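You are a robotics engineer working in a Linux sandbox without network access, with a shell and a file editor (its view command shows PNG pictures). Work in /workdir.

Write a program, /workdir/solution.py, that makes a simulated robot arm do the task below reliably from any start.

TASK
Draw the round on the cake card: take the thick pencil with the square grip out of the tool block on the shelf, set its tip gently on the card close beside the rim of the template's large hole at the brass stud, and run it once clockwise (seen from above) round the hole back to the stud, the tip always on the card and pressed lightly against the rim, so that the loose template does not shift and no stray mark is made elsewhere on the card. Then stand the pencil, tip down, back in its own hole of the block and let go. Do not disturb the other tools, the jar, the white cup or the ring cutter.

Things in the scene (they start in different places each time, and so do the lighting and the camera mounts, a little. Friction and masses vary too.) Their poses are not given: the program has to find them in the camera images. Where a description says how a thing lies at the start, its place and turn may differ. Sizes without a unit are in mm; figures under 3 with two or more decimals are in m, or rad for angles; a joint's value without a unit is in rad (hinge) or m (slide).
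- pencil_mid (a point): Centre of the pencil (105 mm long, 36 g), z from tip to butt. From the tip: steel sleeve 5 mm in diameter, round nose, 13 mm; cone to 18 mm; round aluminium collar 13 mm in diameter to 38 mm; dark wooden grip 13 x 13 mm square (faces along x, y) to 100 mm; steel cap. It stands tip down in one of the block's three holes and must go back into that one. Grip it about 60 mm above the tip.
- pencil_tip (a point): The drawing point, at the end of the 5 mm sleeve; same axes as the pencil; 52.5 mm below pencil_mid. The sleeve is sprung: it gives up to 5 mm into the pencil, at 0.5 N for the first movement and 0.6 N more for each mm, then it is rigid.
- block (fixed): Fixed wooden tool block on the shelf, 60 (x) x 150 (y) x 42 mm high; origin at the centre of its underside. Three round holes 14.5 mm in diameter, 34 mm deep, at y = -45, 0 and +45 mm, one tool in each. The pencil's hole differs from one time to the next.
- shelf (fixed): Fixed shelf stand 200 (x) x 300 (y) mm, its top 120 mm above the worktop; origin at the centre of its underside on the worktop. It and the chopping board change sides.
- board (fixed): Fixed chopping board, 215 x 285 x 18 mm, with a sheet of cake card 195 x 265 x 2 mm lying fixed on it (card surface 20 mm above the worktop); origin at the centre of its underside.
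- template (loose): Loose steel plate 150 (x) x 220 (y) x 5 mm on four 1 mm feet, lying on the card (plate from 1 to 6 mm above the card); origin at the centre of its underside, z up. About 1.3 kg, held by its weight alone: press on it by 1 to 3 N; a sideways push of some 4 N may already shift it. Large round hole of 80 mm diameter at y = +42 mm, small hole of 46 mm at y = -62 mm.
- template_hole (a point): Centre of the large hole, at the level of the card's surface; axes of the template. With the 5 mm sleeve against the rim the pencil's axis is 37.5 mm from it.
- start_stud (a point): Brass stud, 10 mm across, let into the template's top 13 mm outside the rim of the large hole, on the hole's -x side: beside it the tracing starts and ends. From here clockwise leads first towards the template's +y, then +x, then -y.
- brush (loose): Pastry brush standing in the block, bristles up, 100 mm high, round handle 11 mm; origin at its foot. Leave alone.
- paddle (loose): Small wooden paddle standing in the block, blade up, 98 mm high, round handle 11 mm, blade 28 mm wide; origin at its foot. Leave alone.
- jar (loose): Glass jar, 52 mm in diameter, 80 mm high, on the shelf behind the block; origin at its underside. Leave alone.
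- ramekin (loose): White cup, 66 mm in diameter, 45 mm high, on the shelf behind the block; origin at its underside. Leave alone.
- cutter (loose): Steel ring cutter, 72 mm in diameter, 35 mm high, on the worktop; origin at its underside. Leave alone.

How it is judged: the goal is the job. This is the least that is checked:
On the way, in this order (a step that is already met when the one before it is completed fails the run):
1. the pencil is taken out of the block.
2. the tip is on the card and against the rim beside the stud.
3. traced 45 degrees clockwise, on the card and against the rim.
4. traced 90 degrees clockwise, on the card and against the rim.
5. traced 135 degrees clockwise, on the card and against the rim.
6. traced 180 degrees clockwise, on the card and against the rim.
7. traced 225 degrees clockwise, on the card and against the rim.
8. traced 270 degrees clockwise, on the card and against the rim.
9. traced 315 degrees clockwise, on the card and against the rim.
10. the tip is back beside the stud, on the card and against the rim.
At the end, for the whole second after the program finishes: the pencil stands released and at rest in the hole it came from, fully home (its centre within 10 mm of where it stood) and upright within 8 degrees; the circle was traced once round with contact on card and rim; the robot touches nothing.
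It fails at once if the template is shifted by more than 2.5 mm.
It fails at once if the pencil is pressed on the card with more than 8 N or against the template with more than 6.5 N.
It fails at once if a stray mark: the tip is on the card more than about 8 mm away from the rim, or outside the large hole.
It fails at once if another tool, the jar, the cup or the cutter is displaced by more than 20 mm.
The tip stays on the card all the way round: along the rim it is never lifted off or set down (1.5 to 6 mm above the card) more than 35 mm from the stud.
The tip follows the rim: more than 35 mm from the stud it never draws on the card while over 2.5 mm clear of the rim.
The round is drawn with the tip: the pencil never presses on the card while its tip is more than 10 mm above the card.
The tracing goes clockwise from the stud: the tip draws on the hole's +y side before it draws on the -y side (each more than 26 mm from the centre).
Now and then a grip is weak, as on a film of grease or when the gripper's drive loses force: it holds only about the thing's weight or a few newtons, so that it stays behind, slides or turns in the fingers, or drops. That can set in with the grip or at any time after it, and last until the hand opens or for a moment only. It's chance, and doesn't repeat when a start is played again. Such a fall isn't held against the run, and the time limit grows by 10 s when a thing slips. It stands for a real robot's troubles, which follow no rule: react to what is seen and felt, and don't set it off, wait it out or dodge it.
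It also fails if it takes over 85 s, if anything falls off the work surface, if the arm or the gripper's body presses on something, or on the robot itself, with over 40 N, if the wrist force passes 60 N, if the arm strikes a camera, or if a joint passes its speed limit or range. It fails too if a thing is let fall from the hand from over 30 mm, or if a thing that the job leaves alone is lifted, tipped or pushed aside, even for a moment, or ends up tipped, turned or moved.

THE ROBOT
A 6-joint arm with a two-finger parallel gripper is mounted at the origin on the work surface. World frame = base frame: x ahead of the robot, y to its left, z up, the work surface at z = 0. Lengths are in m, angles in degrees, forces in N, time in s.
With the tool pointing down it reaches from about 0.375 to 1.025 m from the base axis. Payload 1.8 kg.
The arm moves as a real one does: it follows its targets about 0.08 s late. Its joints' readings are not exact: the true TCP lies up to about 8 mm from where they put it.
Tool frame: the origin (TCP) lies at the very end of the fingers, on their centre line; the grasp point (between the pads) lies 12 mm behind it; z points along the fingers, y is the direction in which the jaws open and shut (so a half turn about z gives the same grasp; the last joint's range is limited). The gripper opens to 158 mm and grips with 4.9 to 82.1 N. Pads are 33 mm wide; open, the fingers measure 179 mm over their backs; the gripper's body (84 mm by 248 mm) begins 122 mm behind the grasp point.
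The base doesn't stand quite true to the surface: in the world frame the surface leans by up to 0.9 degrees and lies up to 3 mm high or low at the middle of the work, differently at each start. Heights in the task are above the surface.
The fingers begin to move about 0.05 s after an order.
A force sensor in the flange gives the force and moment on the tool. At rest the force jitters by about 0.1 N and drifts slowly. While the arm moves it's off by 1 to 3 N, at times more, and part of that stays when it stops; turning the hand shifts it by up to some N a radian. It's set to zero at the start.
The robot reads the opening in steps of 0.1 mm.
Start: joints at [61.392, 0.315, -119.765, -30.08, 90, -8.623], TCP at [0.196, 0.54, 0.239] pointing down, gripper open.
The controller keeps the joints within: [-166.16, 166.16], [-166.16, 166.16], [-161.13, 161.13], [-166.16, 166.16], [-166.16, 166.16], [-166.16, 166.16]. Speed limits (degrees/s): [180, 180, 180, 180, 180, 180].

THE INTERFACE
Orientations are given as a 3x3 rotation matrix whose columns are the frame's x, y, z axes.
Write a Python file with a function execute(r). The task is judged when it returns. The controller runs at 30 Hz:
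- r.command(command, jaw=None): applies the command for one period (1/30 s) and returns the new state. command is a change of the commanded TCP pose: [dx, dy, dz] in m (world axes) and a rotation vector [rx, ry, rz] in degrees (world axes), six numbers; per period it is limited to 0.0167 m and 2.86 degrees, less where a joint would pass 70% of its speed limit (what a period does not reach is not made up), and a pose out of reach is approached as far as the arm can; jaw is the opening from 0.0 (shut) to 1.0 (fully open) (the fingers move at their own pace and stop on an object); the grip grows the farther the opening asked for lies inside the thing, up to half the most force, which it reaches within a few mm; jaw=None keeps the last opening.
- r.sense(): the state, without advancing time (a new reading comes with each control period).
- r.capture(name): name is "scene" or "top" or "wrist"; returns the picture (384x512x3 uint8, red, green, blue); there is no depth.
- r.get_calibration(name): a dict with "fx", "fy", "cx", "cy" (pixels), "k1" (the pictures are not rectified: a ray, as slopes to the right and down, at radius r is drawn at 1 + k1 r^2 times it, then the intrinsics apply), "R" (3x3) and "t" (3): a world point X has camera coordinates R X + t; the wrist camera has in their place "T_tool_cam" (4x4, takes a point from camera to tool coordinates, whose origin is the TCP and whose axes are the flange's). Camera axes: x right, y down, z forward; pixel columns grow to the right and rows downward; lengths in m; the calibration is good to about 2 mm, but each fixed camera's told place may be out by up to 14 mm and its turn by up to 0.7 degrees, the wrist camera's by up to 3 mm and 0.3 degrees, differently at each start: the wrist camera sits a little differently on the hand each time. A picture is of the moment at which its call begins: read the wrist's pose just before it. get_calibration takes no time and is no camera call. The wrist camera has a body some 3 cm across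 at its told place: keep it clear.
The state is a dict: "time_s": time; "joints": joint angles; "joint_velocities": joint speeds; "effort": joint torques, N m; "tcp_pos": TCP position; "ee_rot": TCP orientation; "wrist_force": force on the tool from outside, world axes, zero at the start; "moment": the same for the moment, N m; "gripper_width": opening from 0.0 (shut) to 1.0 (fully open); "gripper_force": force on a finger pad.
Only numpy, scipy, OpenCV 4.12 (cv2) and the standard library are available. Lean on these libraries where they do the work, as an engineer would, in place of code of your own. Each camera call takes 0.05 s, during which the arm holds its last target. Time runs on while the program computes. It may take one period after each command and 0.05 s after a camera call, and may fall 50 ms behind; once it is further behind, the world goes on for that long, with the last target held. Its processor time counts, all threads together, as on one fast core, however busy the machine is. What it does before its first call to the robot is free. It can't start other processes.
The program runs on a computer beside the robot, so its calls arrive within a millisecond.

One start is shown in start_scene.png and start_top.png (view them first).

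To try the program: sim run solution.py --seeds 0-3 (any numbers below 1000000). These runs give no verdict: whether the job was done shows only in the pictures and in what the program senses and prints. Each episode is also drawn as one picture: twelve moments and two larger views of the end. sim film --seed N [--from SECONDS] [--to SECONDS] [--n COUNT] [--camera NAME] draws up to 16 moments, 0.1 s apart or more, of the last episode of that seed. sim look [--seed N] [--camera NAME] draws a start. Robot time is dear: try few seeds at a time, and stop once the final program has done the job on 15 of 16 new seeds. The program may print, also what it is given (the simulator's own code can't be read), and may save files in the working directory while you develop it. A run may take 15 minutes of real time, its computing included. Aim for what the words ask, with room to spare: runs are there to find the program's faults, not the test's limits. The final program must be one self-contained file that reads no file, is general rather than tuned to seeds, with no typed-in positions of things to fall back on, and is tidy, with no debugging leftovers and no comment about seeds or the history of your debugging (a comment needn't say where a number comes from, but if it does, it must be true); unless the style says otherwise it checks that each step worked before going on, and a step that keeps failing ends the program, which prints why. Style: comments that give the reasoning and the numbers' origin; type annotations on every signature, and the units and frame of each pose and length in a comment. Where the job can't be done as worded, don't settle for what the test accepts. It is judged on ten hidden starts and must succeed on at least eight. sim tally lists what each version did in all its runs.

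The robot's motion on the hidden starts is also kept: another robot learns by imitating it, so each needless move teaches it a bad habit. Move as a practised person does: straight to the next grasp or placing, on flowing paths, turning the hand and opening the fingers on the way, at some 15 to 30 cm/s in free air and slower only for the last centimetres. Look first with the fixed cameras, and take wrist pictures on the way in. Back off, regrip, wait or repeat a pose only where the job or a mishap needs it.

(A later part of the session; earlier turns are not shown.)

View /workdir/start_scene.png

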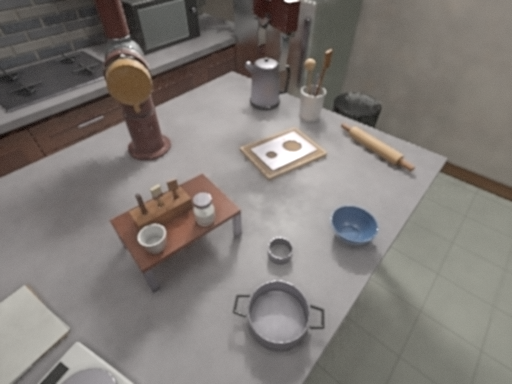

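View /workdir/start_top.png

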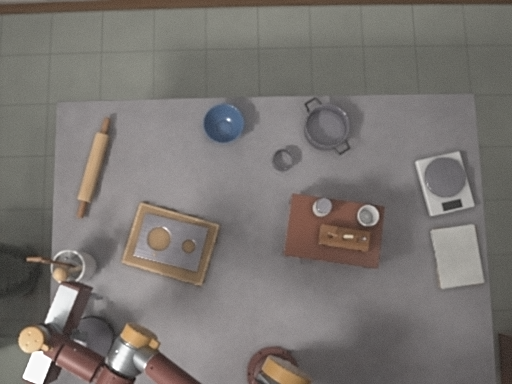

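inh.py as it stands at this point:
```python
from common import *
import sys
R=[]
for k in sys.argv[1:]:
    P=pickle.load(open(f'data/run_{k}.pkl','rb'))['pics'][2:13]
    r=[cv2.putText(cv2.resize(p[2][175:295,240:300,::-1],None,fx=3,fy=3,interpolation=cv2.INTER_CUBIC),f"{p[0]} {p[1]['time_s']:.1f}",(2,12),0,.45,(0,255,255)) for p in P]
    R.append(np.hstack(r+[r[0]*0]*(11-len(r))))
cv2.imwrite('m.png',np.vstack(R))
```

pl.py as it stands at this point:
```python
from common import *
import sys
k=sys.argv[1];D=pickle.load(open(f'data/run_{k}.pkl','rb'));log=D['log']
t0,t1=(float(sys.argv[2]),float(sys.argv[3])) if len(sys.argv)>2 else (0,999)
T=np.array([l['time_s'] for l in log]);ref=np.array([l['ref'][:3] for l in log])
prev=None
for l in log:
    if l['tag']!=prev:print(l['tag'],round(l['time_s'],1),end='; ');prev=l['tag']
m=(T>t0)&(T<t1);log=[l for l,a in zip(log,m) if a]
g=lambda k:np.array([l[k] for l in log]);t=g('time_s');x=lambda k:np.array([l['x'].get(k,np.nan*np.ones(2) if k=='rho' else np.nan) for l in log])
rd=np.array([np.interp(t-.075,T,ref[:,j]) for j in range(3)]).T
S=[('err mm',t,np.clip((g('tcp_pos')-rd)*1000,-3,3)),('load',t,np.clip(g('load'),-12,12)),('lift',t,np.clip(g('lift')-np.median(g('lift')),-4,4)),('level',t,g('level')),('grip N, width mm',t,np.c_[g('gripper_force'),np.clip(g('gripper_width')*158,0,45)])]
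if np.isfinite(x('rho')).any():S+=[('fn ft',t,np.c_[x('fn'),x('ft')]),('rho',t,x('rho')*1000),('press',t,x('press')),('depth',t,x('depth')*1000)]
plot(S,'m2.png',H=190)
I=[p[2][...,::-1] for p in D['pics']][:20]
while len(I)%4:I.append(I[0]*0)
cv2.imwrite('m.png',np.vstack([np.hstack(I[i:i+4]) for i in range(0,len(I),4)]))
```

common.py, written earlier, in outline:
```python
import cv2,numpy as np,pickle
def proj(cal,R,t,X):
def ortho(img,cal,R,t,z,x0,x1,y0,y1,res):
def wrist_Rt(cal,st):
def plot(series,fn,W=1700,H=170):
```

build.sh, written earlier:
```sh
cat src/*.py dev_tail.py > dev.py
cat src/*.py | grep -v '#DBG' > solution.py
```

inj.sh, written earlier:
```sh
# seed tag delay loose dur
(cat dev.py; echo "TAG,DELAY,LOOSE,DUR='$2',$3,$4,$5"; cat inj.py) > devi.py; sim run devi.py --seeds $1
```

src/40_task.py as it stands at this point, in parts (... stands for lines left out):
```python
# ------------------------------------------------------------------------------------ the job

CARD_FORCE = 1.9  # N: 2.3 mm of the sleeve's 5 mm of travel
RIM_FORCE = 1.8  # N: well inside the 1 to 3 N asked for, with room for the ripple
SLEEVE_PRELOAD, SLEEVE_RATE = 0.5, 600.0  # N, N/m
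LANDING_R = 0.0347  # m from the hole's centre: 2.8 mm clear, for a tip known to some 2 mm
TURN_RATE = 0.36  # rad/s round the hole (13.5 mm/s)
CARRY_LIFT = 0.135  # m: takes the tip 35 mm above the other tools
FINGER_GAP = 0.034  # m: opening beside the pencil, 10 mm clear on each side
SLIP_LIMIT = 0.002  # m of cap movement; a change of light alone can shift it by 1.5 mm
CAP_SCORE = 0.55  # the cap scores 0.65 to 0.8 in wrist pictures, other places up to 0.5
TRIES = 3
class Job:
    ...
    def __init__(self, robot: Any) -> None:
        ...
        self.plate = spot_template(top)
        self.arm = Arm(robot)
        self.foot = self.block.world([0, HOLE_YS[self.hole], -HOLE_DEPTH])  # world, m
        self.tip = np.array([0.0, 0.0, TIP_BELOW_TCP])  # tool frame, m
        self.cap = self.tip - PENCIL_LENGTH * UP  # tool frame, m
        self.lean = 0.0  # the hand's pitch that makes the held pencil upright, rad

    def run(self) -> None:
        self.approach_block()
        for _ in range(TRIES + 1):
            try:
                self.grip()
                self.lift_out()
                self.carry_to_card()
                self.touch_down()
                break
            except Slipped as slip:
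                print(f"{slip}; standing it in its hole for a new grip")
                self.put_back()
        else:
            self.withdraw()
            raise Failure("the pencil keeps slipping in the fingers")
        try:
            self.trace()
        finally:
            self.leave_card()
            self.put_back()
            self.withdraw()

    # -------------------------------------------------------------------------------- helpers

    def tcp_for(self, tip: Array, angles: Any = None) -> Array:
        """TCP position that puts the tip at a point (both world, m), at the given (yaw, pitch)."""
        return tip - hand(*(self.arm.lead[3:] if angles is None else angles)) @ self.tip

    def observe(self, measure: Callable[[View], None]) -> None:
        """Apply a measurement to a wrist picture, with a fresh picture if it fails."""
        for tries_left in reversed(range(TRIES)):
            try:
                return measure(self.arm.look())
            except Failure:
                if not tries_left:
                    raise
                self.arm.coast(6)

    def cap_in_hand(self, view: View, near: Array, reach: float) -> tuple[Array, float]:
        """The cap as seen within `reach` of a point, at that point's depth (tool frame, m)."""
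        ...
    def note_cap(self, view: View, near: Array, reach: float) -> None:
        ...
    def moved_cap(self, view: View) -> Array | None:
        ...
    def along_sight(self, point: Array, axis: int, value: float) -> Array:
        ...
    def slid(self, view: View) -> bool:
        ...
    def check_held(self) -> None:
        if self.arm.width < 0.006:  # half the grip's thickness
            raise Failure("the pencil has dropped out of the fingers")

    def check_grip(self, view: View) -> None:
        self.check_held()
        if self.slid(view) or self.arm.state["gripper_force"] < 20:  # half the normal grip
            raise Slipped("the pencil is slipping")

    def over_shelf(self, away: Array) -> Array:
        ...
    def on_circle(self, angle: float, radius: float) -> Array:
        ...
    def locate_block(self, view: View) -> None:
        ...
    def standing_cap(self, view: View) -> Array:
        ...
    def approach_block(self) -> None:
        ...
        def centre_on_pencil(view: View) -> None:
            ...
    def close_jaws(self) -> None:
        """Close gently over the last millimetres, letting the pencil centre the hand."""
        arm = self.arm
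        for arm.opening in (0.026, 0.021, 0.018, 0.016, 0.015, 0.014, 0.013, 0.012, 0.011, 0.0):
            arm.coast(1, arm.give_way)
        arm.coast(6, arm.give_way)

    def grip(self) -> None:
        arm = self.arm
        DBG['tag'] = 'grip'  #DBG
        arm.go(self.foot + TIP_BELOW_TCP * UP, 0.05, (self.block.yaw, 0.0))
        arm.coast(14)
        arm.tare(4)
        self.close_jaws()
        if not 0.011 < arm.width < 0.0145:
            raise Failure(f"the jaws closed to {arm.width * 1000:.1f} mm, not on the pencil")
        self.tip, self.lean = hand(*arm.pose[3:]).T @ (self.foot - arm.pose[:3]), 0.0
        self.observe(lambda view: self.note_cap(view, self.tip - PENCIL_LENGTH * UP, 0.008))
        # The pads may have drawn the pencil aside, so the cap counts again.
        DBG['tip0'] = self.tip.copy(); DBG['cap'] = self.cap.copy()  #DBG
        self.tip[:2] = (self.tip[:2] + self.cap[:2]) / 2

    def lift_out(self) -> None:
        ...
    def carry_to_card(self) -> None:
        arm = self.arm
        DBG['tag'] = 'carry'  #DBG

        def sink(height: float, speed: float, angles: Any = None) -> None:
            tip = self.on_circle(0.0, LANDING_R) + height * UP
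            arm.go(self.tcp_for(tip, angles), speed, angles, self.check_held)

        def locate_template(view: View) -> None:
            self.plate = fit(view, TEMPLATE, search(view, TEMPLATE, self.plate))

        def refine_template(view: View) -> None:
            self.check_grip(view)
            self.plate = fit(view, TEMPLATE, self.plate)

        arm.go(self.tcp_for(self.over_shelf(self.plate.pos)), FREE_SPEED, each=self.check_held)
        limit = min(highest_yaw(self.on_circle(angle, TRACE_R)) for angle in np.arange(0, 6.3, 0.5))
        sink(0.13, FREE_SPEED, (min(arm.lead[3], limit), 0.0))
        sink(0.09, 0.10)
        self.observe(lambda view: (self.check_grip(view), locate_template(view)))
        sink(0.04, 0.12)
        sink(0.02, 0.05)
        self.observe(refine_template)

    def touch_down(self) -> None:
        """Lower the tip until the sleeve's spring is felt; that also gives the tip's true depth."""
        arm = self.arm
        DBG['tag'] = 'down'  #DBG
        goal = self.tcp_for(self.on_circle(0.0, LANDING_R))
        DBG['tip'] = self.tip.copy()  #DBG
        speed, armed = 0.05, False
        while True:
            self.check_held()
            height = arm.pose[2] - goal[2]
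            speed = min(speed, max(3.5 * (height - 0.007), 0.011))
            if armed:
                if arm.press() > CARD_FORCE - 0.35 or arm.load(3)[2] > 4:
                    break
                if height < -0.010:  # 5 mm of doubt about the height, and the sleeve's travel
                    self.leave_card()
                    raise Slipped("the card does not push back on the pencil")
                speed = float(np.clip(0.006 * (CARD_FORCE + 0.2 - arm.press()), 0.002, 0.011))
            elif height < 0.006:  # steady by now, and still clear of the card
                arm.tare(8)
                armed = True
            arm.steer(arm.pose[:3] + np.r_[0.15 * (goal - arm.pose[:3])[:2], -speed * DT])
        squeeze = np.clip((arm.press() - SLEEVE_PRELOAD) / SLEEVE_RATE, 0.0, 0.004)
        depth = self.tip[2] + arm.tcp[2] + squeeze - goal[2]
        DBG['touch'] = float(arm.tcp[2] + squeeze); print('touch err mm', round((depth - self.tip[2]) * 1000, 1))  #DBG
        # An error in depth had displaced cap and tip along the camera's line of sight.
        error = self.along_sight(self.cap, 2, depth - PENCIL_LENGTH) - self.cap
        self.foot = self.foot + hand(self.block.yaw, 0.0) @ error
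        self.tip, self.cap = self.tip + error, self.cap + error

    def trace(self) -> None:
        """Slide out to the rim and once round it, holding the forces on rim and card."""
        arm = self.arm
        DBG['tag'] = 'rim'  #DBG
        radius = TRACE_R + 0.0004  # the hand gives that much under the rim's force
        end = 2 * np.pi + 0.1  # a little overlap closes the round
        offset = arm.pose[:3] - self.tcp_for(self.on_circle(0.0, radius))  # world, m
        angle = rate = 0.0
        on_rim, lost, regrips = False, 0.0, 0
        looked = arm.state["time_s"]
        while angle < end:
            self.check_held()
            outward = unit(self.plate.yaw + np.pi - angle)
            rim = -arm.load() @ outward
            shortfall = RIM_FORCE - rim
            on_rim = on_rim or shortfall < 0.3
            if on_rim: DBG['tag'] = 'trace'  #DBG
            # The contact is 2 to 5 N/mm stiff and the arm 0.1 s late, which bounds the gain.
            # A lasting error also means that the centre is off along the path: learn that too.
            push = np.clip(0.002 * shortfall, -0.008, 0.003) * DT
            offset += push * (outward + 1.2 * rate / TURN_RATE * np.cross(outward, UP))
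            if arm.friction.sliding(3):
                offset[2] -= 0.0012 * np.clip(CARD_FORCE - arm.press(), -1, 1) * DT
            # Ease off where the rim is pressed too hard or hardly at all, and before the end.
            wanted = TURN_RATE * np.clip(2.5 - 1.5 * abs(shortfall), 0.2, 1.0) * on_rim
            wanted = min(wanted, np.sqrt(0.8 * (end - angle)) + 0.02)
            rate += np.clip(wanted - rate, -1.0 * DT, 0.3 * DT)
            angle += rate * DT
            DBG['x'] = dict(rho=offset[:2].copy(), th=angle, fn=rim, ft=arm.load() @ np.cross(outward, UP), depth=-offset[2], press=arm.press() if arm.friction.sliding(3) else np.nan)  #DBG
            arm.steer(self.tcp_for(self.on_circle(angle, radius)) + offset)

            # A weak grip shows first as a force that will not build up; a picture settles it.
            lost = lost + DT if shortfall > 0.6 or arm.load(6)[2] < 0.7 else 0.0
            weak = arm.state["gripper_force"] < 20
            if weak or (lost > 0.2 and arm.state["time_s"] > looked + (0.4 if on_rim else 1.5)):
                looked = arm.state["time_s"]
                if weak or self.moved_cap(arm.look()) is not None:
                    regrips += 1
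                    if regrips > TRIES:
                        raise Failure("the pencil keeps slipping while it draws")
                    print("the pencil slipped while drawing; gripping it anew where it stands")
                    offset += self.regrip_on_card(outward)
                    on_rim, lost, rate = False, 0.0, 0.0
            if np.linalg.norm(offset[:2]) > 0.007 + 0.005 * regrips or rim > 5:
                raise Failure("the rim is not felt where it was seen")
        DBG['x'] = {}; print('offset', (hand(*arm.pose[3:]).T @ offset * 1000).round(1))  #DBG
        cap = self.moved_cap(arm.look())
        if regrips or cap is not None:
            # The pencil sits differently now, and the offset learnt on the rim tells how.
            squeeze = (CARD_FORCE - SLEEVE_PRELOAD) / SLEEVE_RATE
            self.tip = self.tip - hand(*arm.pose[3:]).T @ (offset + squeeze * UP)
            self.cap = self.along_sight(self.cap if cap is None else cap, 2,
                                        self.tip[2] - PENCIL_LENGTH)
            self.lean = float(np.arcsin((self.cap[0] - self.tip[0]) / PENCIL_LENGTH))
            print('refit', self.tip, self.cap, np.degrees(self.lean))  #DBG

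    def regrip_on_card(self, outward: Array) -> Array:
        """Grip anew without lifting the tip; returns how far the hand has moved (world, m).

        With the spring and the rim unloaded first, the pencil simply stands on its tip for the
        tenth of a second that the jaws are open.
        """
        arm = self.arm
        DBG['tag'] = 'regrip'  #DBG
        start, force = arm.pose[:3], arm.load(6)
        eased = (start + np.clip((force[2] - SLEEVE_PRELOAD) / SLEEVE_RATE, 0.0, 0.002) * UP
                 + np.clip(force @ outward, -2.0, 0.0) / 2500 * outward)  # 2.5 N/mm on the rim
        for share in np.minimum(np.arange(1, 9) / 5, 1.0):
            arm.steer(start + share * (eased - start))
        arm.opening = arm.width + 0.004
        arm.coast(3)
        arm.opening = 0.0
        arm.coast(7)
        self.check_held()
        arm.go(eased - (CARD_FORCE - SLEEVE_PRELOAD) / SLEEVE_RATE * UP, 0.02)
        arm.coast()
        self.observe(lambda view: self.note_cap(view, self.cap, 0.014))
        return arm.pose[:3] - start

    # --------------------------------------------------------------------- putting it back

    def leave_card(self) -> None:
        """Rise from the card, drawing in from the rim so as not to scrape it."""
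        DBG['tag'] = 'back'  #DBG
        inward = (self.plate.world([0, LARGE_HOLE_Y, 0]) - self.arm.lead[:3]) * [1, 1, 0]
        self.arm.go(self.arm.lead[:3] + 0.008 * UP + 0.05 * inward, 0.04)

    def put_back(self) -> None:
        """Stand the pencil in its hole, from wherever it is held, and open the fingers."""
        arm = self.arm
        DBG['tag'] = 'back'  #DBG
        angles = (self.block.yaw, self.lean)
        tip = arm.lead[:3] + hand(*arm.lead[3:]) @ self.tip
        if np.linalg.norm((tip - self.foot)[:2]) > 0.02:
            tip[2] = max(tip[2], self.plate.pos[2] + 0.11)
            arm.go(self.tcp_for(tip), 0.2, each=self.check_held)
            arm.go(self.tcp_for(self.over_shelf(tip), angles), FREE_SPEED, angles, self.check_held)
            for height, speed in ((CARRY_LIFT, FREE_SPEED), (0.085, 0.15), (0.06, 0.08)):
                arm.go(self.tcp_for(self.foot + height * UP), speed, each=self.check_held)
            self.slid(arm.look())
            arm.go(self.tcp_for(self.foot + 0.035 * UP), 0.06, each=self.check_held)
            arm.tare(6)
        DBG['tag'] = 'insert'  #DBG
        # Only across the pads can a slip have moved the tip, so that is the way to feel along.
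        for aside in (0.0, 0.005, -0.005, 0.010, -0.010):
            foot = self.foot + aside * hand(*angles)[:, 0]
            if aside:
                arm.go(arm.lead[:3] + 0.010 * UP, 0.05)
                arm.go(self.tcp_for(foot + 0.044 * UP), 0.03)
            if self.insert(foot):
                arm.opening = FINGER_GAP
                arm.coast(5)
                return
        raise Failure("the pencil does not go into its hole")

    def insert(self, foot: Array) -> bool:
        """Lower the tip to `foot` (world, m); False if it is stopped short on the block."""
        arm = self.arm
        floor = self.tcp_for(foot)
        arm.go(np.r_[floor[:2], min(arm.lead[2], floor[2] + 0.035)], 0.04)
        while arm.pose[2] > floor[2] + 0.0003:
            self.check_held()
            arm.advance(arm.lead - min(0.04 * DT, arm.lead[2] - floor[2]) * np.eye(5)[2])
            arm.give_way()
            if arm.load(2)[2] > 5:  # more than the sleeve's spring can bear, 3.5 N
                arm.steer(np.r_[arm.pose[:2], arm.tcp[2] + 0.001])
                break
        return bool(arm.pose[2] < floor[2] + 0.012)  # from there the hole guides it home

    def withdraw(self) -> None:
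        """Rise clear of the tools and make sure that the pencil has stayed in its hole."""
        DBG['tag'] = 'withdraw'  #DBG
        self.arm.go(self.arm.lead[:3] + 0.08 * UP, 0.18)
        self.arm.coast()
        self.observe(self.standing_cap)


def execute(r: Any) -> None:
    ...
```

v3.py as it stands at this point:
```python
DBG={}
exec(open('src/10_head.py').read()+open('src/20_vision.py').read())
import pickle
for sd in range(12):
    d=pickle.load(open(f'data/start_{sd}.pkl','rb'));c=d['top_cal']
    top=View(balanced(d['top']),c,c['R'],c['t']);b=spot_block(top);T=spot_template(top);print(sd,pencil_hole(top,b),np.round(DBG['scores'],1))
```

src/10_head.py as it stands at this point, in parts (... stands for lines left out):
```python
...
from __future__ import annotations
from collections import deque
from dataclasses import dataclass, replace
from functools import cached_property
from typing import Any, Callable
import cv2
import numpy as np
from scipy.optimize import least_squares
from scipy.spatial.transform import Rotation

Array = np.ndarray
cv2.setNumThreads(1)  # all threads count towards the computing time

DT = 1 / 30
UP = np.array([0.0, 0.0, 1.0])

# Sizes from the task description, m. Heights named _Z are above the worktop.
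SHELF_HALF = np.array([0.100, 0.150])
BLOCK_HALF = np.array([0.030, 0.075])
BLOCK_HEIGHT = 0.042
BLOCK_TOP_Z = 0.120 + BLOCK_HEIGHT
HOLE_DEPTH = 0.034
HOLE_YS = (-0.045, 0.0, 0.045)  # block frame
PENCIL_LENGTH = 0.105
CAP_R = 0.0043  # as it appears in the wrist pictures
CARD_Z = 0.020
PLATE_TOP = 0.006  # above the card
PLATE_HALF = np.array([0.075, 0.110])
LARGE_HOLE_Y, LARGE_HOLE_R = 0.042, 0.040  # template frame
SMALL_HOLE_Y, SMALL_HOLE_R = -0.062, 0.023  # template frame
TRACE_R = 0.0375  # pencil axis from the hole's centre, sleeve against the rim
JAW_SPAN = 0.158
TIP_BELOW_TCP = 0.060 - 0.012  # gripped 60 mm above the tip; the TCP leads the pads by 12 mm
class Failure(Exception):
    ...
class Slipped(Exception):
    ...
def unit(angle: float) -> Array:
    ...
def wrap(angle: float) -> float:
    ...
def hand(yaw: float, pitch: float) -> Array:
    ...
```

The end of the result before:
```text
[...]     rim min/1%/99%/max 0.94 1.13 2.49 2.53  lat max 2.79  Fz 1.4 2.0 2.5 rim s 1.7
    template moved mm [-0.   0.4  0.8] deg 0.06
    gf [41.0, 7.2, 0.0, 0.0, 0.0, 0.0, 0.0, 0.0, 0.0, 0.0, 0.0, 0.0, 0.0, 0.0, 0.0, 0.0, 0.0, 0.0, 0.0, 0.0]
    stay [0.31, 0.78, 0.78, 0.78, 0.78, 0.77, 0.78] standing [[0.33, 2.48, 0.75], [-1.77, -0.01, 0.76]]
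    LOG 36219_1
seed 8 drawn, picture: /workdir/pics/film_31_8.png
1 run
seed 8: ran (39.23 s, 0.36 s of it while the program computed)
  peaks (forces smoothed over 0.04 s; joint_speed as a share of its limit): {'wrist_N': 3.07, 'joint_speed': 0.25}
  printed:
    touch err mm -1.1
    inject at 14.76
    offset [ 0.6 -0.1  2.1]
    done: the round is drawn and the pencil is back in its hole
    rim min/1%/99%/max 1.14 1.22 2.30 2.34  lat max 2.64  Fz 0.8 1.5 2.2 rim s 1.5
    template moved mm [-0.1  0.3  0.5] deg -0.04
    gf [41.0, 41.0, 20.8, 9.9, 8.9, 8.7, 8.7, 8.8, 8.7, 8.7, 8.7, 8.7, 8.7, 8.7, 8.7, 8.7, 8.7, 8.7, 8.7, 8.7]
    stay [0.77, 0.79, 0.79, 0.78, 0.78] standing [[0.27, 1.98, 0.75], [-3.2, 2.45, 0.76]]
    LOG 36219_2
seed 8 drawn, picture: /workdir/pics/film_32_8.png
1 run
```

```bash
cd /workdir; python3 - <<'E'
s=open('src/40_task.py').read()
s=s.replace("# The pads may have drawn the pencil aside, so the cap counts again.","# The pads have drawn the pencil towards their middle, which the cap shows.").replace("self.tip[:2] = (self.tip[:2] + self.cap[:2]) / 2","self.tip[1] = (self.tip[1] + self.cap[1]) / 2")
open('src/40_task.py','w').write(s)
E
sh build.sh; sh inj.sh 8 trace 2 0.01281 99;  sh inj.sh 8 carry 0.8 0.0132 0.09; python3 inh.py 36219_3 36219_4; python3 pl.py 36219_3 13 30
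```

```text
seed 8: ran (39.7 s, 0.52 s of it while the program computed)
  peaks (forces smoothed over 0.04 s; joint_speed as a share of its limit): {'wrist_N': 3.11, 'joint_speed': 0.25}
  printed:
    touch err mm -0.9
    inject at 15.05
    offset [ 0.8 -0.8  2.2]
    done: the round is drawn and the pencil is back in its hole
    rim min/1%/99%/max 0.61 0.76 2.38 2.56  lat max 2.76  Fz 0.7 1.3 1.8 rim s 1.5
    template moved mm [-0.1  0.4  0.5] deg -0.01
    gf [41.0, 41.0, 20.0, 7.9, 6.8, 6.7, 6.7, 6.7, 6.7, 6.7, 6.7, 6.7, 6.7, 6.7, 6.7, 6.7, 6.7, 6.7, 6.7, 6.7]
    stay [0.79, 0.78, 0.78, 0.79, 0.8, 0.78, 0.79, 0.76] standing [[0.07, 0.5, 0.74], [-0.85, 4.91, 0.75]]
    LOG 36219_3
seed 8 drawn, picture: /workdir/pics/film_33_8.png
1 run
seed 8: ran (39.29 s, 0.42 s of it while the program computed)
  peaks (forces smoothed over 0.04 s; joint_speed as a share of its limit): {'wrist_N': 3.08, 'joint_speed': 0.25}
  printed:
    inject at 6.97
    touch err mm -0.2
    offset [-0.2 -0.1  1.9]
    done: the round is drawn and the pencil is back in its hole
    rim min/1%/99%/max 1.05 1.22 2.45 2.53  lat max 2.78  Fz 0.7 1.5 2.1 rim s 1.6
    template moved mm [-0.1  0.3  0.5] deg -0.04
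    gf [41.0, 41.0, 16.3, 0.4, 41.1, 41.0, 41.0, 41.0, 41.0, 41.0, 41.0, 41.0]
    stay [0.79, 0.77, 0.78, 0.78, 0.78] standing [[0.33, 2.48, 0.75], [-3.58, 1.49, 0.75]]
    LOG 36219_4
seed 8 drawn, picture: /workdir/pics/film_34_8.png
1 run
approach 0.6; grip 3.8; lift 5.2; carry 6.3; down 9.7; rim 11.6; trace 13.1; back 31.9; insert 35.8; withdraw 37.3;
```

```bash
cd /workdir; sh inj.sh 8 trace 2 0.01293 99;  sh inj.sh 8 carry 0.8 0.0135 0.12; python3 inh.py 36219_5 36219_6; python3 pl.py 36219_5 13 30
```

View /workdir/m.png

```text
seed 8: ran (42.75 s, 0.5 s of it while the program computed)
  peaks (forces smoothed over 0.04 s; joint_speed as a share of its limit): {'wrist_N': 3.25, 'joint_speed': 0.25}
  printed:
    touch err mm -1.5
    inject at 14.9
    the pencil slipped while drawing; gripping it anew where it stands
    offset [ 4.4 -0.   3.9]
    refit [-0.0038 -0.0005  0.045 ] [ 0.0154 -0.0013 -0.06  ] 10.545233322388976
    done: the round is drawn and the pencil is back in its hole
    rim min/1%/99%/max -0.17 -0.10 2.45 2.54  lat max 2.72  Fz 0.9 1.5 2.2 rim s 1.4
    template moved mm [-0.   0.4  0.3] deg 0.01
    gf [41.0, 41.0, 18.3, 3.9, 2.8, 2.7, 2.6, 2.9, 3.0, 2.9, 2.8, 2.7, 2.8, 2.7, 2.7, 2.7, 2.7, 2.7, 2.7, 2.7]
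    stay [0.78, 0.78, 0.79, 0.77, 0.64, 0.53, 0.8, 0.8, 0.79] standing [[0.09, 2.51, 0.77], [-3.38, 2.98, 0.76]]
    LOG 36219_5
seed 8 drawn, picture: /workdir/pics/film_35_8.png
1 run
seed 8: ran (8.63 s, 0.42 s of it while the program computed)
  peaks (forces smoothed over 0.04 s; joint_speed as a share of its limit): {'wrist_N': 5.51, 'joint_speed': 0.2}
  printed:
    inject at 7.07
    stopped: the pencil has dropped out of the fingers
    gf [41.0, 7.1, 0.1, 0.0, 0.0, 0.0, 0.0, 0.0]
    stay [0.78] standing [[0.31, 0.46, 0.75]]
    LOG 36219_6
seed 8 drawn, picture: /workdir/pics/film_36_8.png
1 run
approach 0.5; grip 3.7; lift 5.2; carry 6.3; down 9.6; rim 11.5; trace 12.9; regrip 16.2; trace 18.2; back 35.0; insert 38.8; withdraw 40.3;
```

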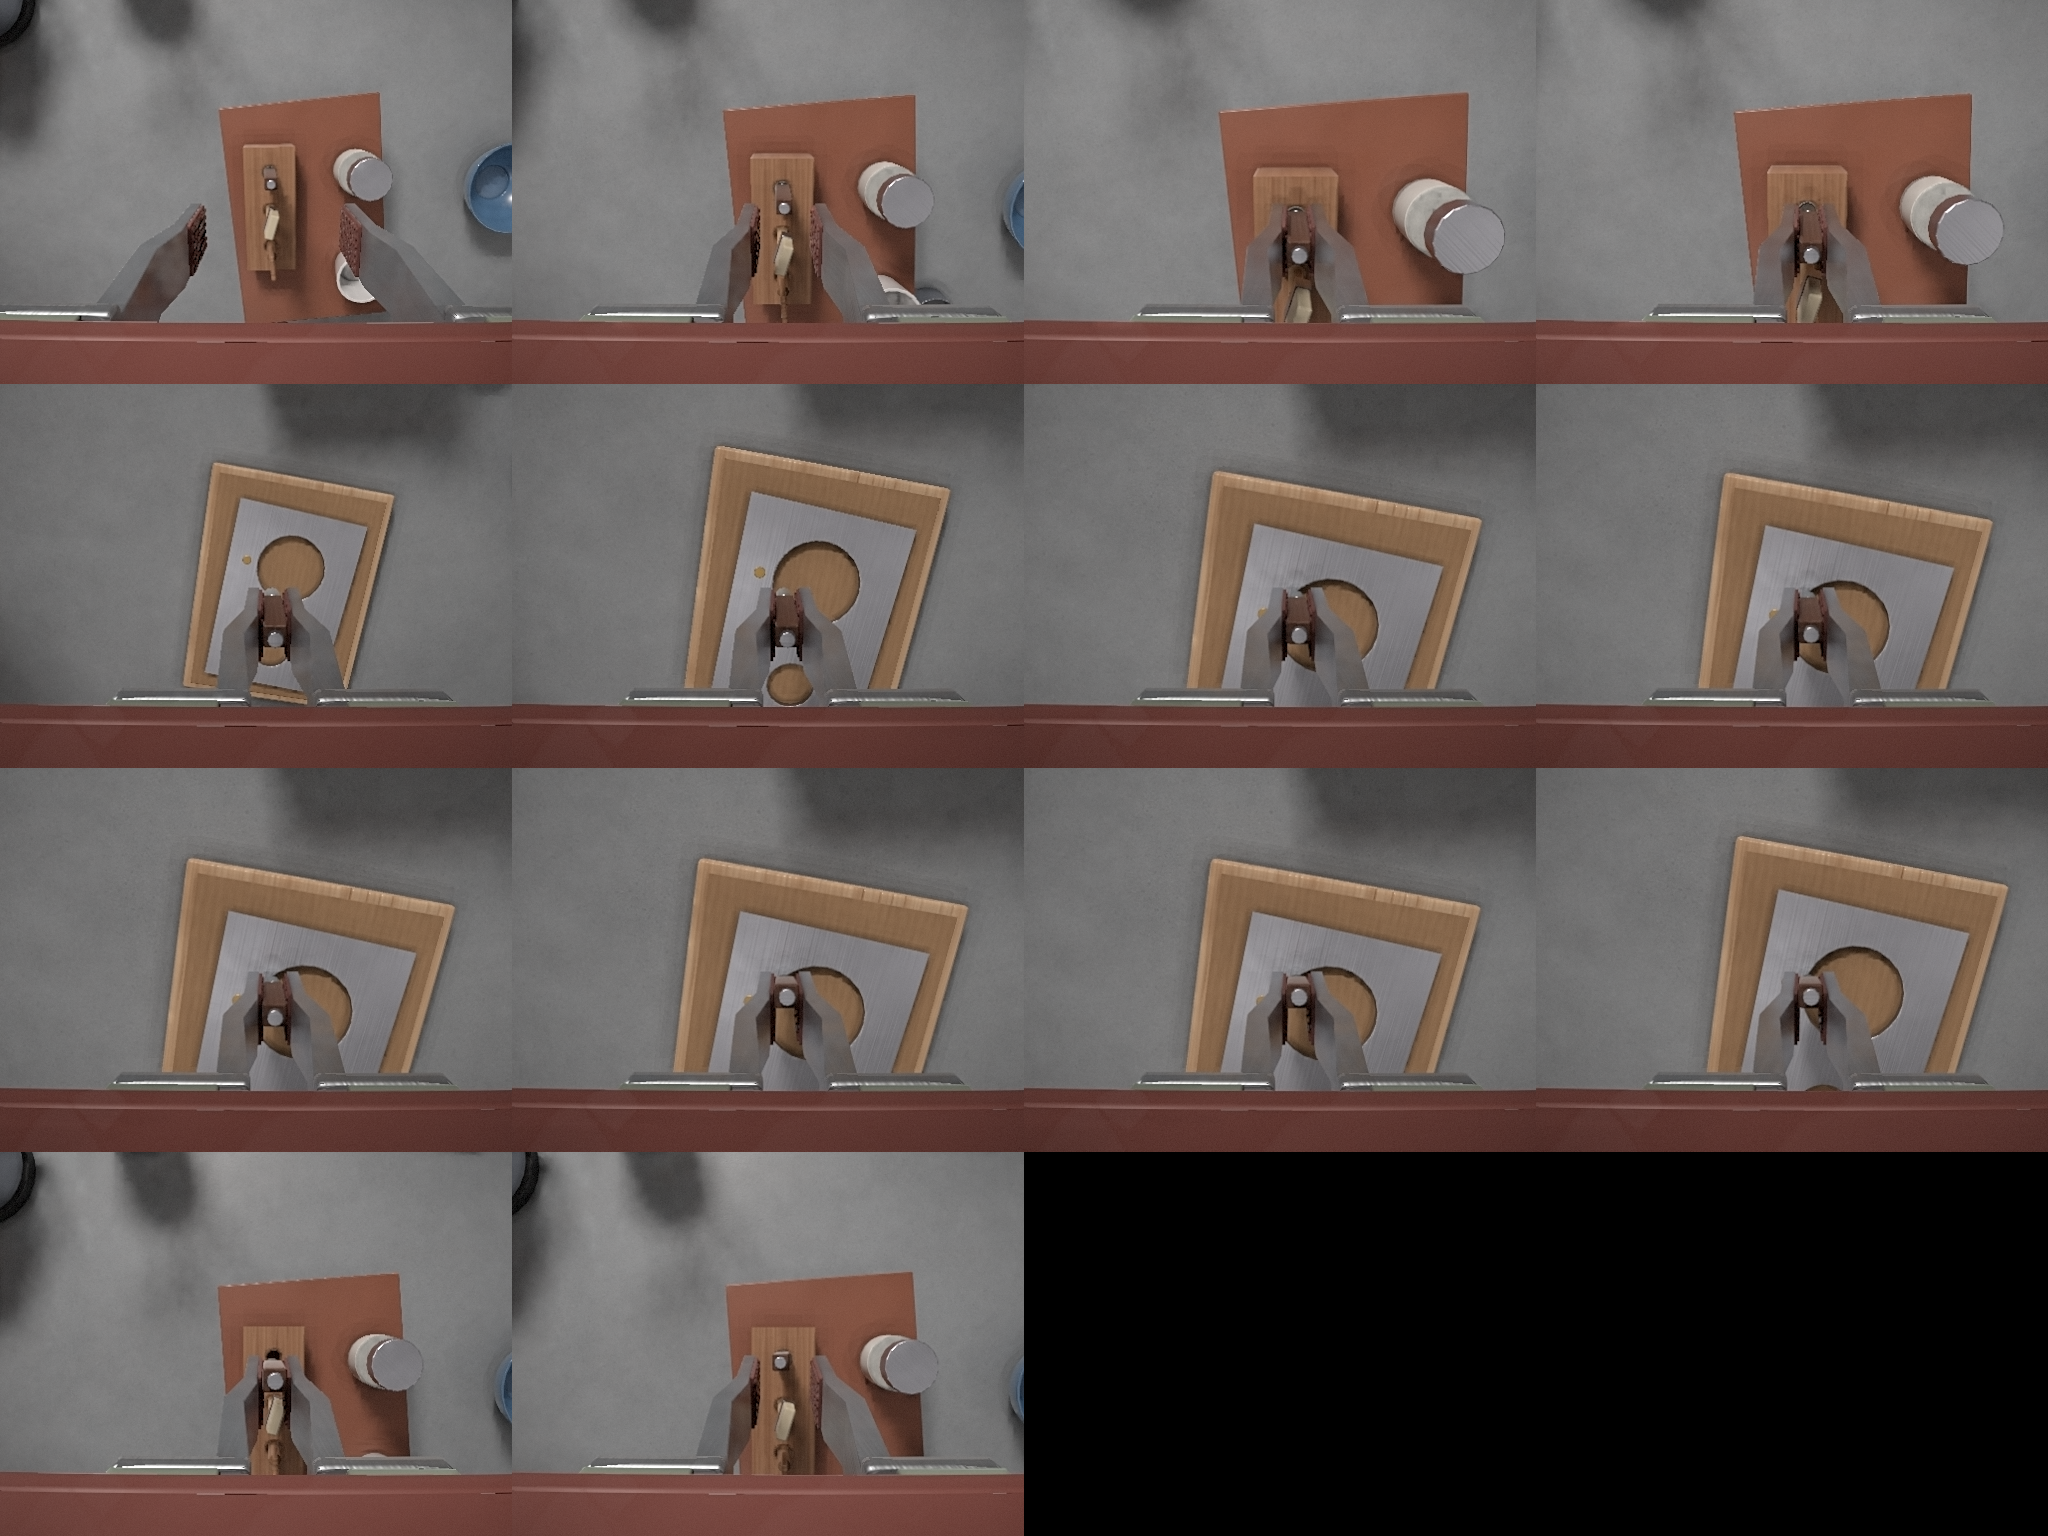

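```bash
cd /workdir; cat > a8.py <<'E'
from common import *
import sys
S=[]
for k in sys.argv[1:]:
    D=pickle.load(open(f'data/run_{k}.pkl','rb'));A=D['log']
    for log in ([l for l in A if l['time_s']<16],[l for l in A if l['time_s']>A[-1]['time_s']-9]):
        g=lambda k:np.array([l[k] for l in log]);t=g('time_s');p=g('tcp_pos');v=np.diff(p,axis=0)/np.diff(t)[:,None]
        S+=[(k+' speed xy, vz cm/s, dt',t[1:],np.c_[np.linalg.norm(v[:,:2],axis=1)*100,v[:,2]*100,np.diff(t)*100])]
    print([(round(l['time_s'],1),round(b['time_s']-l['time_s'],3)) for l,b in zip(A,A[1:]) if b['time_s']-l['time_s']>.04])
plot(S,'m2.png',H=330)
E
python3 a8.py 22092_0 28906_0
```

View /workdir/m2.png

```text
[(4.5, 0.083), (5.2, 0.083), (7.0, 0.083), (7.7, 0.083), (10.6, 0.083), (11.6, 0.083), (33.5, 0.083), (37.0, 0.083)]
[(2.6, 0.083), (3.4, 0.083), (5.1, 0.083), (5.8, 0.083), (8.7, 0.083), (9.7, 0.083), (31.6, 0.083), (35.1, 0.083)]
```

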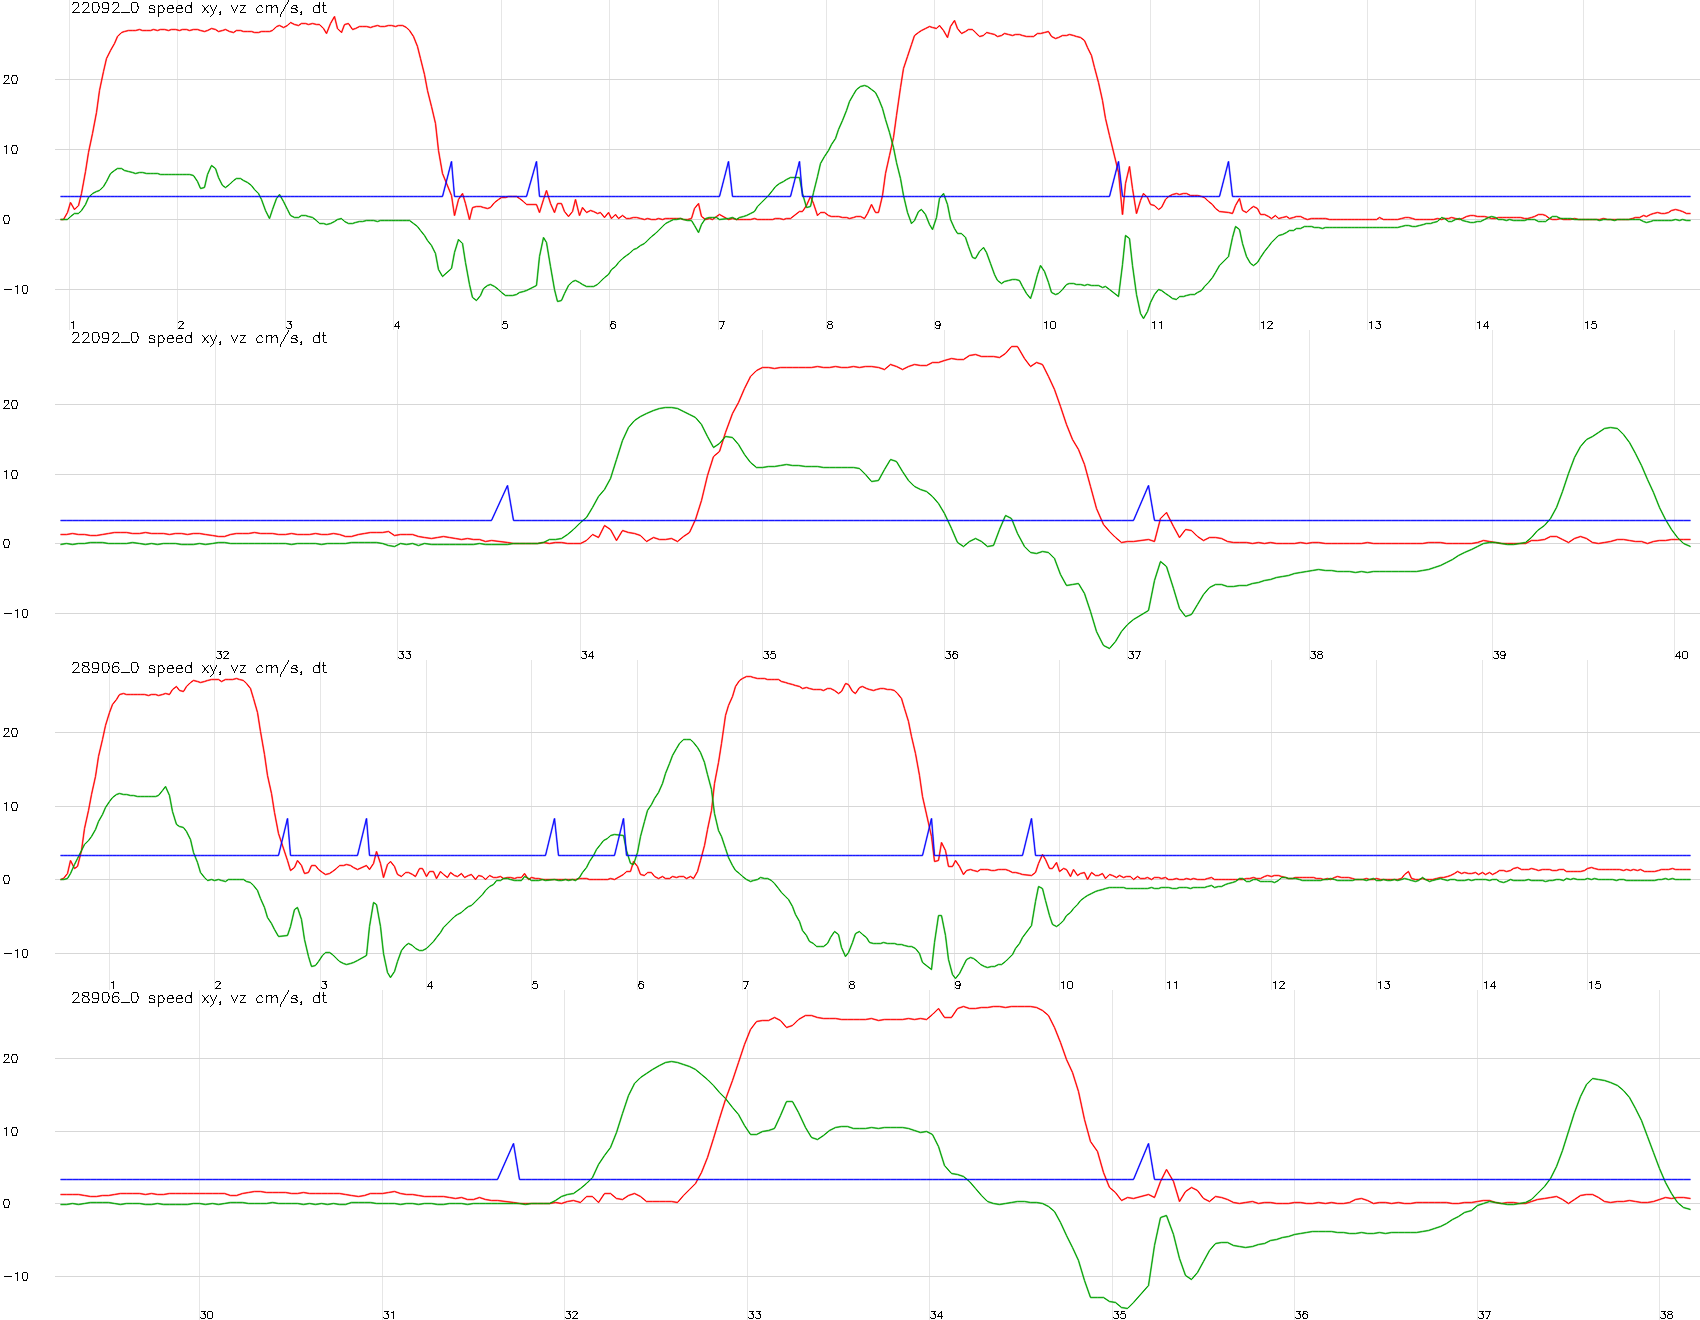

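```bash
cd /workdir; python3 - <<'E'
h=open('src/10_head.py').read()
a=h.index('def wrap');b=h.index('def hand(');h=h[:a]+h[b:]
h=h.replace('''def unit(''','''class Dropped(Exception):
    """The pencil has left the fingers."""


def unit(''',1)
h=h.replace("# Sizes from the task description, m. Heights named _Z are above the worktop.","# Sizes in m, from the task description unless noted. Heights named _Z are above the worktop.")
open('src/10_head.py','w').write(h)
s=open('src/40_task.py').read()
def rep(a,b):
    global s
    assert s.count(a)==1,(a,s.count(a));s=s.replace(a,b)
def between(a,b,new):
    global s
    i=s.index(a);j=s.index(b,i);s=s[:i]+new+s[j:]
rep("RIM_FORCE = 1.8  # N: well inside the 1 to 3 N asked for, with room for the ripple","RIM_FORCE = 1.9  # N: near the middle of the 1 to 3 N asked for")
rep("LANDING_R =","SQUEEZE = (CARD_FORCE - SLEEVE_PRELOAD) / SLEEVE_RATE  # m of sleeve travel while drawing\nLANDING_R =")
between("    def run(self)","    # ----------",'''    def run(self) -> None:
        self.approach_block()
        self.bring_to_card()
        try:
            self.trace()
        except Dropped:
            raise Failure("the pencil fell out of the fingers while drawing") from None
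        except Failure:
            self.finish()  # the round is lost, but the pencil can still go home
            raise
        self.finish()

    def bring_to_card(self) -> None:
        """Take the pencil and set it on the card, starting over from its hole if it slips."""
        for _ in range(TRIES + 1):
            try:
                self.grip()
                self.lift_out()
                self.carry_to_card()
                self.touch_down()
                return
            except Slipped as slip:
                print(f"{slip}; standing it in its hole for a new grip")
                self.put_back()
            except Dropped:
                self.find_dropped()
        self.withdraw()
        raise Failure("the pencil keeps slipping in the fingers")

    def finish(self) -> None:
        self.leave_card()
        self.put_back()
        self.withdraw()

''')
rep('''            raise Failure("the pencil has dropped out of the fingers")''','''            raise Dropped''')
rep('''        for arm.opening in (0.026, 0.021, 0.018, 0.016, 0.015, 0.014, 0.013, 0.012, 0.011, 0.0):
''','''        for millimetres in (26, 21, 18, 16, 15, 14, 13, 12, 11, 0):
            arm.opening = millimetres / 1000
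''')
rep('''        def locate_template(view: View) -> None:
''','''        def locate_template(view: View) -> None:
            self.check_grip(view)
''')
rep("self.observe(lambda view: (self.check_grip(view), locate_template(view)))","self.observe(locate_template)")
between("    def touch_down","    def trace",'''    def feel_card(self) -> float:
        """Lower the tip until the sleeve's spring is felt; returns how much early that was, m."""
        arm = self.arm
        DBG['tag'] = 'down'  #DBG
        goal = self.tcp_for(self.on_circle(0.0, LANDING_R))
        DBG['tip'] = self.tip.copy()  #DBG
        speed, armed = 0.05, False
        while not armed or (arm.press() < CARD_FORCE - 0.35 and arm.load(3)[2] < 4):
            self.check_held()
            height = arm.pose[2] - goal[2]
            if height < -0.008:  # beyond any doubt about the height: the pencil is sliding up
                self.leave_card()
                raise Slipped("the card does not push back on the pencil")
            if armed:  # slow down as the spring takes up the load
                speed = float(np.clip(0.006 * (CARD_FORCE + 0.2 - arm.press()), 0.002, 0.011))
            else:
                speed = min(speed, max(3.5 * (height - 0.008), 0.011))
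                if height < 0.007:  # steady by now, and still clear of card and plate
                    arm.tare(8)
                    armed = True
            arm.steer(arm.pose[:3] + np.r_[0.15 * (goal - arm.pose[:3])[:2], -speed * DT])
        squeeze = np.clip((arm.press() - SLEEVE_PRELOAD) / SLEEVE_RATE, 0.0, 0.004)
        DBG['touch'] = float(arm.tcp[2] + squeeze); print('touch err mm', round((arm.tcp[2] + squeeze - goal[2]) * 1000, 1))  #DBG
        return float(arm.tcp[2] + squeeze - goal[2])

    def touch_down(self) -> None:
        """Set the tip on the card beside the stud, which also gives its true depth in the hand."""
        arm = self.arm
        early = self.feel_card()
        if early > 0.6 * PLATE_TOP:
            print("the tip came down on the template; setting it further in")
            self.tip = self.tip - 0.004 * hand(*arm.pose[3:]).T @ unit(self.plate.yaw)
            arm.go(arm.pose[:3] + 0.012 * UP, 0.04)
            arm.coast()
            early = self.feel_card()
        # An error in depth had displaced cap and tip along the camera's line of sight.
        error = self.along_sight(self.cap, 2, self.cap[2] + early) - self.cap
        self.foot = self.foot + hand(self.block.yaw, 0.0) @ error
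        self.tip, self.cap = self.tip + error, self.cap + error

''')
between("            # A weak grip shows first","    # --------------------------------------------------------------------- putting",'''            # A weak grip shows first as a force that will not build up; a picture settles it.
            slack = slack + DT if shortfall > 0.6 or arm.load(6)[2] < 0.7 else 0.0
            weak = arm.state["gripper_force"] < WEAK_GRIP
            if weak or (slack > 0.2 and arm.state["time_s"] > looked + (0.4 if on_rim else 1.8)):
                looked = arm.state["time_s"]
                cap = self.moved_cap(arm.look())
                if weak or cap is not None:
                    regrips += 1
                    if regrips > TRIES:
                        self.refit_pencil(offset)
                        raise Failure("the pencil keeps slipping while it draws")
                    offset += self.regrip_on_card(self.cap if cap is None else cap, regrips)
                    on_rim, slack, rate = False, 0.0, 0.0
            if np.linalg.norm(offset[:2]) > 0.007 + 0.005 * regrips or rim > 5:
                raise Failure("the rim is not felt where it was seen")
        DBG['x'] = {}; print('offset', (hand(*arm.pose[3:]).T @ offset * 1000).round(1))  #DBG
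        cap = self.moved_cap(arm.look())
        if cap is not None:
            self.cap = cap
        if cap is not None or regrips:
            self.refit_pencil(offset)

    def regrip_on_card(self, cap: Array, attempt: int) -> Array:
        """Grip anew without lifting the tip, given where the cap now appears (tool frame, m).

        Upright, and with spring and rim unloaded, the pencil stands on its tip for the tenth of
        a second that the jaws are open. Returns how far the hand has moved (world, m).
        """
        print("the pencil slipped while drawing; gripping it anew where it stands")
        arm = self.arm
        DBG['tag'] = 'regrip'  #DBG
        start, yaw, force = arm.pose[:3], arm.pose[3], arm.load(6)
        self.lean += (cap[0] - self.cap[0]) / 0.045  # it pivots at the pads, 45 mm below the cap
        tip = start + hand(yaw, 0.0) @ self.tip
        tip[2] += np.clip((force[2] - SLEEVE_PRELOAD) / SLEEVE_RATE, 0.0, 0.002)
        tip[:2] += force[:2] / 4000  # the contact is up to some 4 N/mm stiff
        arm.go(self.tcp_for(tip, (yaw, self.lean)), 0.02, (yaw, self.lean))
        arm.coast()
        arm.opening = arm.width + 0.004 * attempt  # wider and longer if it has not helped
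        arm.coast(2 + attempt)
        arm.opening = 0.0
        arm.coast(7)
        self.check_held()
        arm.go(self.tcp_for(tip - SQUEEZE * UP, (yaw, 0.0)), 0.02, (yaw, 0.0))
        arm.coast()
        self.observe(lambda view: self.note_cap(view, cap, 0.016))
        self.lean += (self.cap[0] - cap[0]) / PENCIL_LENGTH  # loose, it pivots at its tip
        print('regrip', np.degrees(self.lean), cap, self.cap)  #DBG
        return arm.pose[:3] - start

    def refit_pencil(self, offset: Array) -> None:
        """Place a slipped pencil in the hand, from the offset (world, m) learnt on the rim."""
        self.tip = self.tip - hand(*self.arm.pose[3:]).T @ (offset + SQUEEZE * UP)
        self.cap = self.along_sight(self.cap, 2, self.tip[2] - PENCIL_LENGTH)
        self.lean = float(np.arcsin((self.cap[0] - self.tip[0]) / PENCIL_LENGTH))
        print('refit', self.tip, self.cap, np.degrees(self.lean))  #DBG

''')
rep("on_rim, lost, regrips = False, 0.0, 0","on_rim, slack, regrips = False, 0.0, 0  # slack: for how long (s) a force has been low")
rep('''arm.state["gripper_force"] < 20:  # half the normal grip''','''arm.state["gripper_force"] < WEAK_GRIP:''')
rep("TRIES = 3","WEAK_GRIP = 20.0  # N: half the force of the shut jaws\nTRIES = 3")
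between("    def put_back","    def insert",'''    def put_back(self) -> None:
        """Stand the pencil in its hole, from wherever it is held, and open the fingers."""
        try:
            self.carry_to_block()
            self.feel_for_hole()
        except Dropped:
            self.find_dropped()
        else:
            self.arm.opening = FINGER_GAP
            self.arm.coast(5)

    def carry_to_block(self) -> None:
        arm = self.arm
        DBG['tag'] = 'back'  #DBG
        angles = (self.block.yaw, self.lean)
        tip = arm.lead[:3] + hand(*arm.lead[3:]) @ self.tip
        if np.linalg.norm((tip - self.foot)[:2]) < 0.02:  # it has not left its hole
            return
        tip[2] = max(tip[2], self.plate.pos[2] + 0.11)
        arm.go(self.tcp_for(tip), 0.2, each=self.check_held)
        arm.go(self.tcp_for(self.over_shelf(tip), angles), FREE_SPEED, angles, self.check_held)
        for height, speed in ((CARRY_LIFT, FREE_SPEED), (0.085, 0.15), (0.06, 0.08)):
            arm.go(self.tcp_for(self.foot + height * UP), speed, each=self.check_held)
        self.slid(arm.look())
        arm.go(self.tcp_for(self.foot + 0.035 * UP), 0.06, each=self.check_held)
        arm.tare(6)

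    def feel_for_hole(self) -> None:
        """Insert the pencil; the cone forgives 4.7 mm, and beyond that try further aside."""
        arm = self.arm
        DBG['tag'] = 'insert'  #DBG
        # The pads fix the tip across the jaws, so a slip can only have moved it along them.
        for aside in (0.0, 0.005, -0.005, 0.010, -0.010):
            foot = self.foot + aside * hand(self.block.yaw, 0.0)[:, 0]
            if aside:
                arm.go(arm.lead[:3] + 0.010 * UP, 0.05)
                arm.go(self.tcp_for(foot + 0.044 * UP), 0.03)
            if self.insert(foot):
                return
        raise Failure("the pencil does not go into its hole")

''')
rep('''    def withdraw(self)''','''    def find_dropped(self) -> None:
        """After a drop, go on only if the pencil has fallen into its own hole."""
        arm = self.arm
        DBG['tag'] = 'dropped'  #DBG
        print("the pencil dropped out of the fingers")
        arm.opening = FINGER_GAP
        arm.go(arm.pose[:3], FREE_SPEED)
        if np.linalg.norm((arm.pose[:3] - self.foot)[:2]) > 0.02:
            arm.coast()
            raise Failure("the pencil lies outside its hole, and this program cannot stand it up")
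        arm.go(self.foot + 0.125 * UP, 0.12, (self.block.yaw, 0.0))  # 20 mm above the cap
        arm.coast()
        self.observe(self.standing_cap)

    def withdraw(self)''')
rep('''        self.arm.go(self.arm.lead[:3] + 0.08 * UP, 0.18)
''','''        self.arm.go(np.r_[self.arm.lead[:2], self.foot[2] + 0.125], 0.18)
''')
open('src/40_task.py','w').write(s)
E
sh build.sh; sh inj.sh 10 trace 3.5 0.01295 99;  sh inj.sh 10 carry 0.8 0.0135 0.085; sh inj.sh 11 carry 0.1 0.01297 99
```

```text
seed 10: ran (43.46 s, 0.44 s of it while the program computed)
  peaks (forces smoothed over 0.04 s; joint_speed as a share of its limit): {'wrist_N': 3.33, 'joint_speed': 0.2}
  printed:
    touch err mm -0.7
    inject at 16.63
    the pencil slipped while drawing; gripping it anew where it stands
    regrip 2.9104777334855734 [ 0.0018 -0.0021 -0.0577] [-0.0005 -0.0024 -0.0577]
    offset [3.9 0.4 3.3]
    refit [-0.0036 -0.0019  0.0463] [-0.     -0.0024 -0.0587] 1.9633248599518829
    done: the round is drawn and the pencil is back in its hole
    rim min/1%/99%/max -0.09 0.00 2.56 2.64  lat max 2.95  Fz 1.0 1.8 2.8 rim s 1.5
    template moved mm [ 0.2  0.3 -0.1] deg 0.00
    gf [40.9, 40.9, 19.5, 4.3, 2.8, 2.8, 2.8, 2.8, 2.8, 2.7, 2.6, 2.4, 2.3, 2.4, 2.4, 2.4, 2.5, 2.6, 2.7, 2.5]
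    stay [0.74, 0.76, 0.76, 0.74, 0.73, 0.73, 0.36, 0.75, 0.72] standing [[1.69, 0.87, 0.71], [-2.37, 1.59, 0.71]]
    LOG 28906_1
seed 10 drawn, picture: /workdir/pics/film_37_10.png
1 run
seed 10: ran (49.66 s, 0.36 s of it while the program computed)
  peaks (forces smoothed over 0.04 s; joint_speed as a share of its limit): {'wrist_N': 3.31, 'joint_speed': 0.2}
  printed:
    inject at 7.08
    slid [0.     0.     0.0254] 8.65
    the pencil is slipping; standing it in its hole for a new grip
    touch err mm -0.4
    offset [-0.4 -0.4  1.7]
    done: the round is drawn and the pencil is back in its hole
    rim min/1%/99%/max 0.84 1.20 2.55 2.72  lat max 2.99  Fz 0.7 1.4 2.2 rim s 1.5
    template moved mm [0.1 0.3 0.2] deg -0.02
    gf [40.9, 8.0, 0.3, 0.0, 41.4, 41.0, 41.0, 41.0, 41.0, 41.0, 41.0, 41.0]
    stay [0.73, 0.41, 0.72, 0.73, 0.76, 0.76, 0.75, 0.73] standing [[1.45, 0.85, 0.72], [-2.11, -2.14, 0.73]]
    LOG 28906_2
seed 10 drawn, picture: /workdir/pics/film_38_10.png
1 run
seed 11: ran (43.18 s, 0.4 s of it while the program computed)
  peaks (forces smoothed over 0.04 s; joint_speed as a share of its limit): {'wrist_N': 3.79, 'joint_speed': 0.24}
  printed:
    inject at 6.53
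    touch err mm -0.0
    the pencil slipped while drawing; gripping it anew where it stands
    regrip 5.4116610849813505 [ 0.0039  0.0008 -0.057 ] [ 0.0056  0.0006 -0.057 ]
    offset [ 4.7 -0.7  4.2]
    refit [-0.0046  0.0019  0.0461] [ 0.0063  0.0005 -0.0589] 5.979847945475228
    done: the round is drawn and the pencil is back in its hole
    rim min/1%/99%/max 0.09 0.90 2.61 2.69  lat max 2.93  Fz 0.3 1.3 2.2 rim s 2.2
    template moved mm [-0.1  0.2  0.7] deg -0.01
    gf [40.6, 40.6, 21.4, 3.0, 0.0, 0.9, 1.3, 1.3, 1.3, 1.3, 1.3, 1.3, 1.3, 1.3, 1.3, 1.3, 1.3, 1.3, 1.3, 1.3]
    stay [0.77, 0.76, 0.77, 0.78, 0.31, 0.77, 0.78, 0.78, 0.79, 0.78, 0.77] standing [[-1.21, 1.96, 0.74], [-2.03, 4.32, 0.74]]
    LOG 81729_1
seed 11 drawn, picture: /workdir/pics/film_39_11.png
1 run
```

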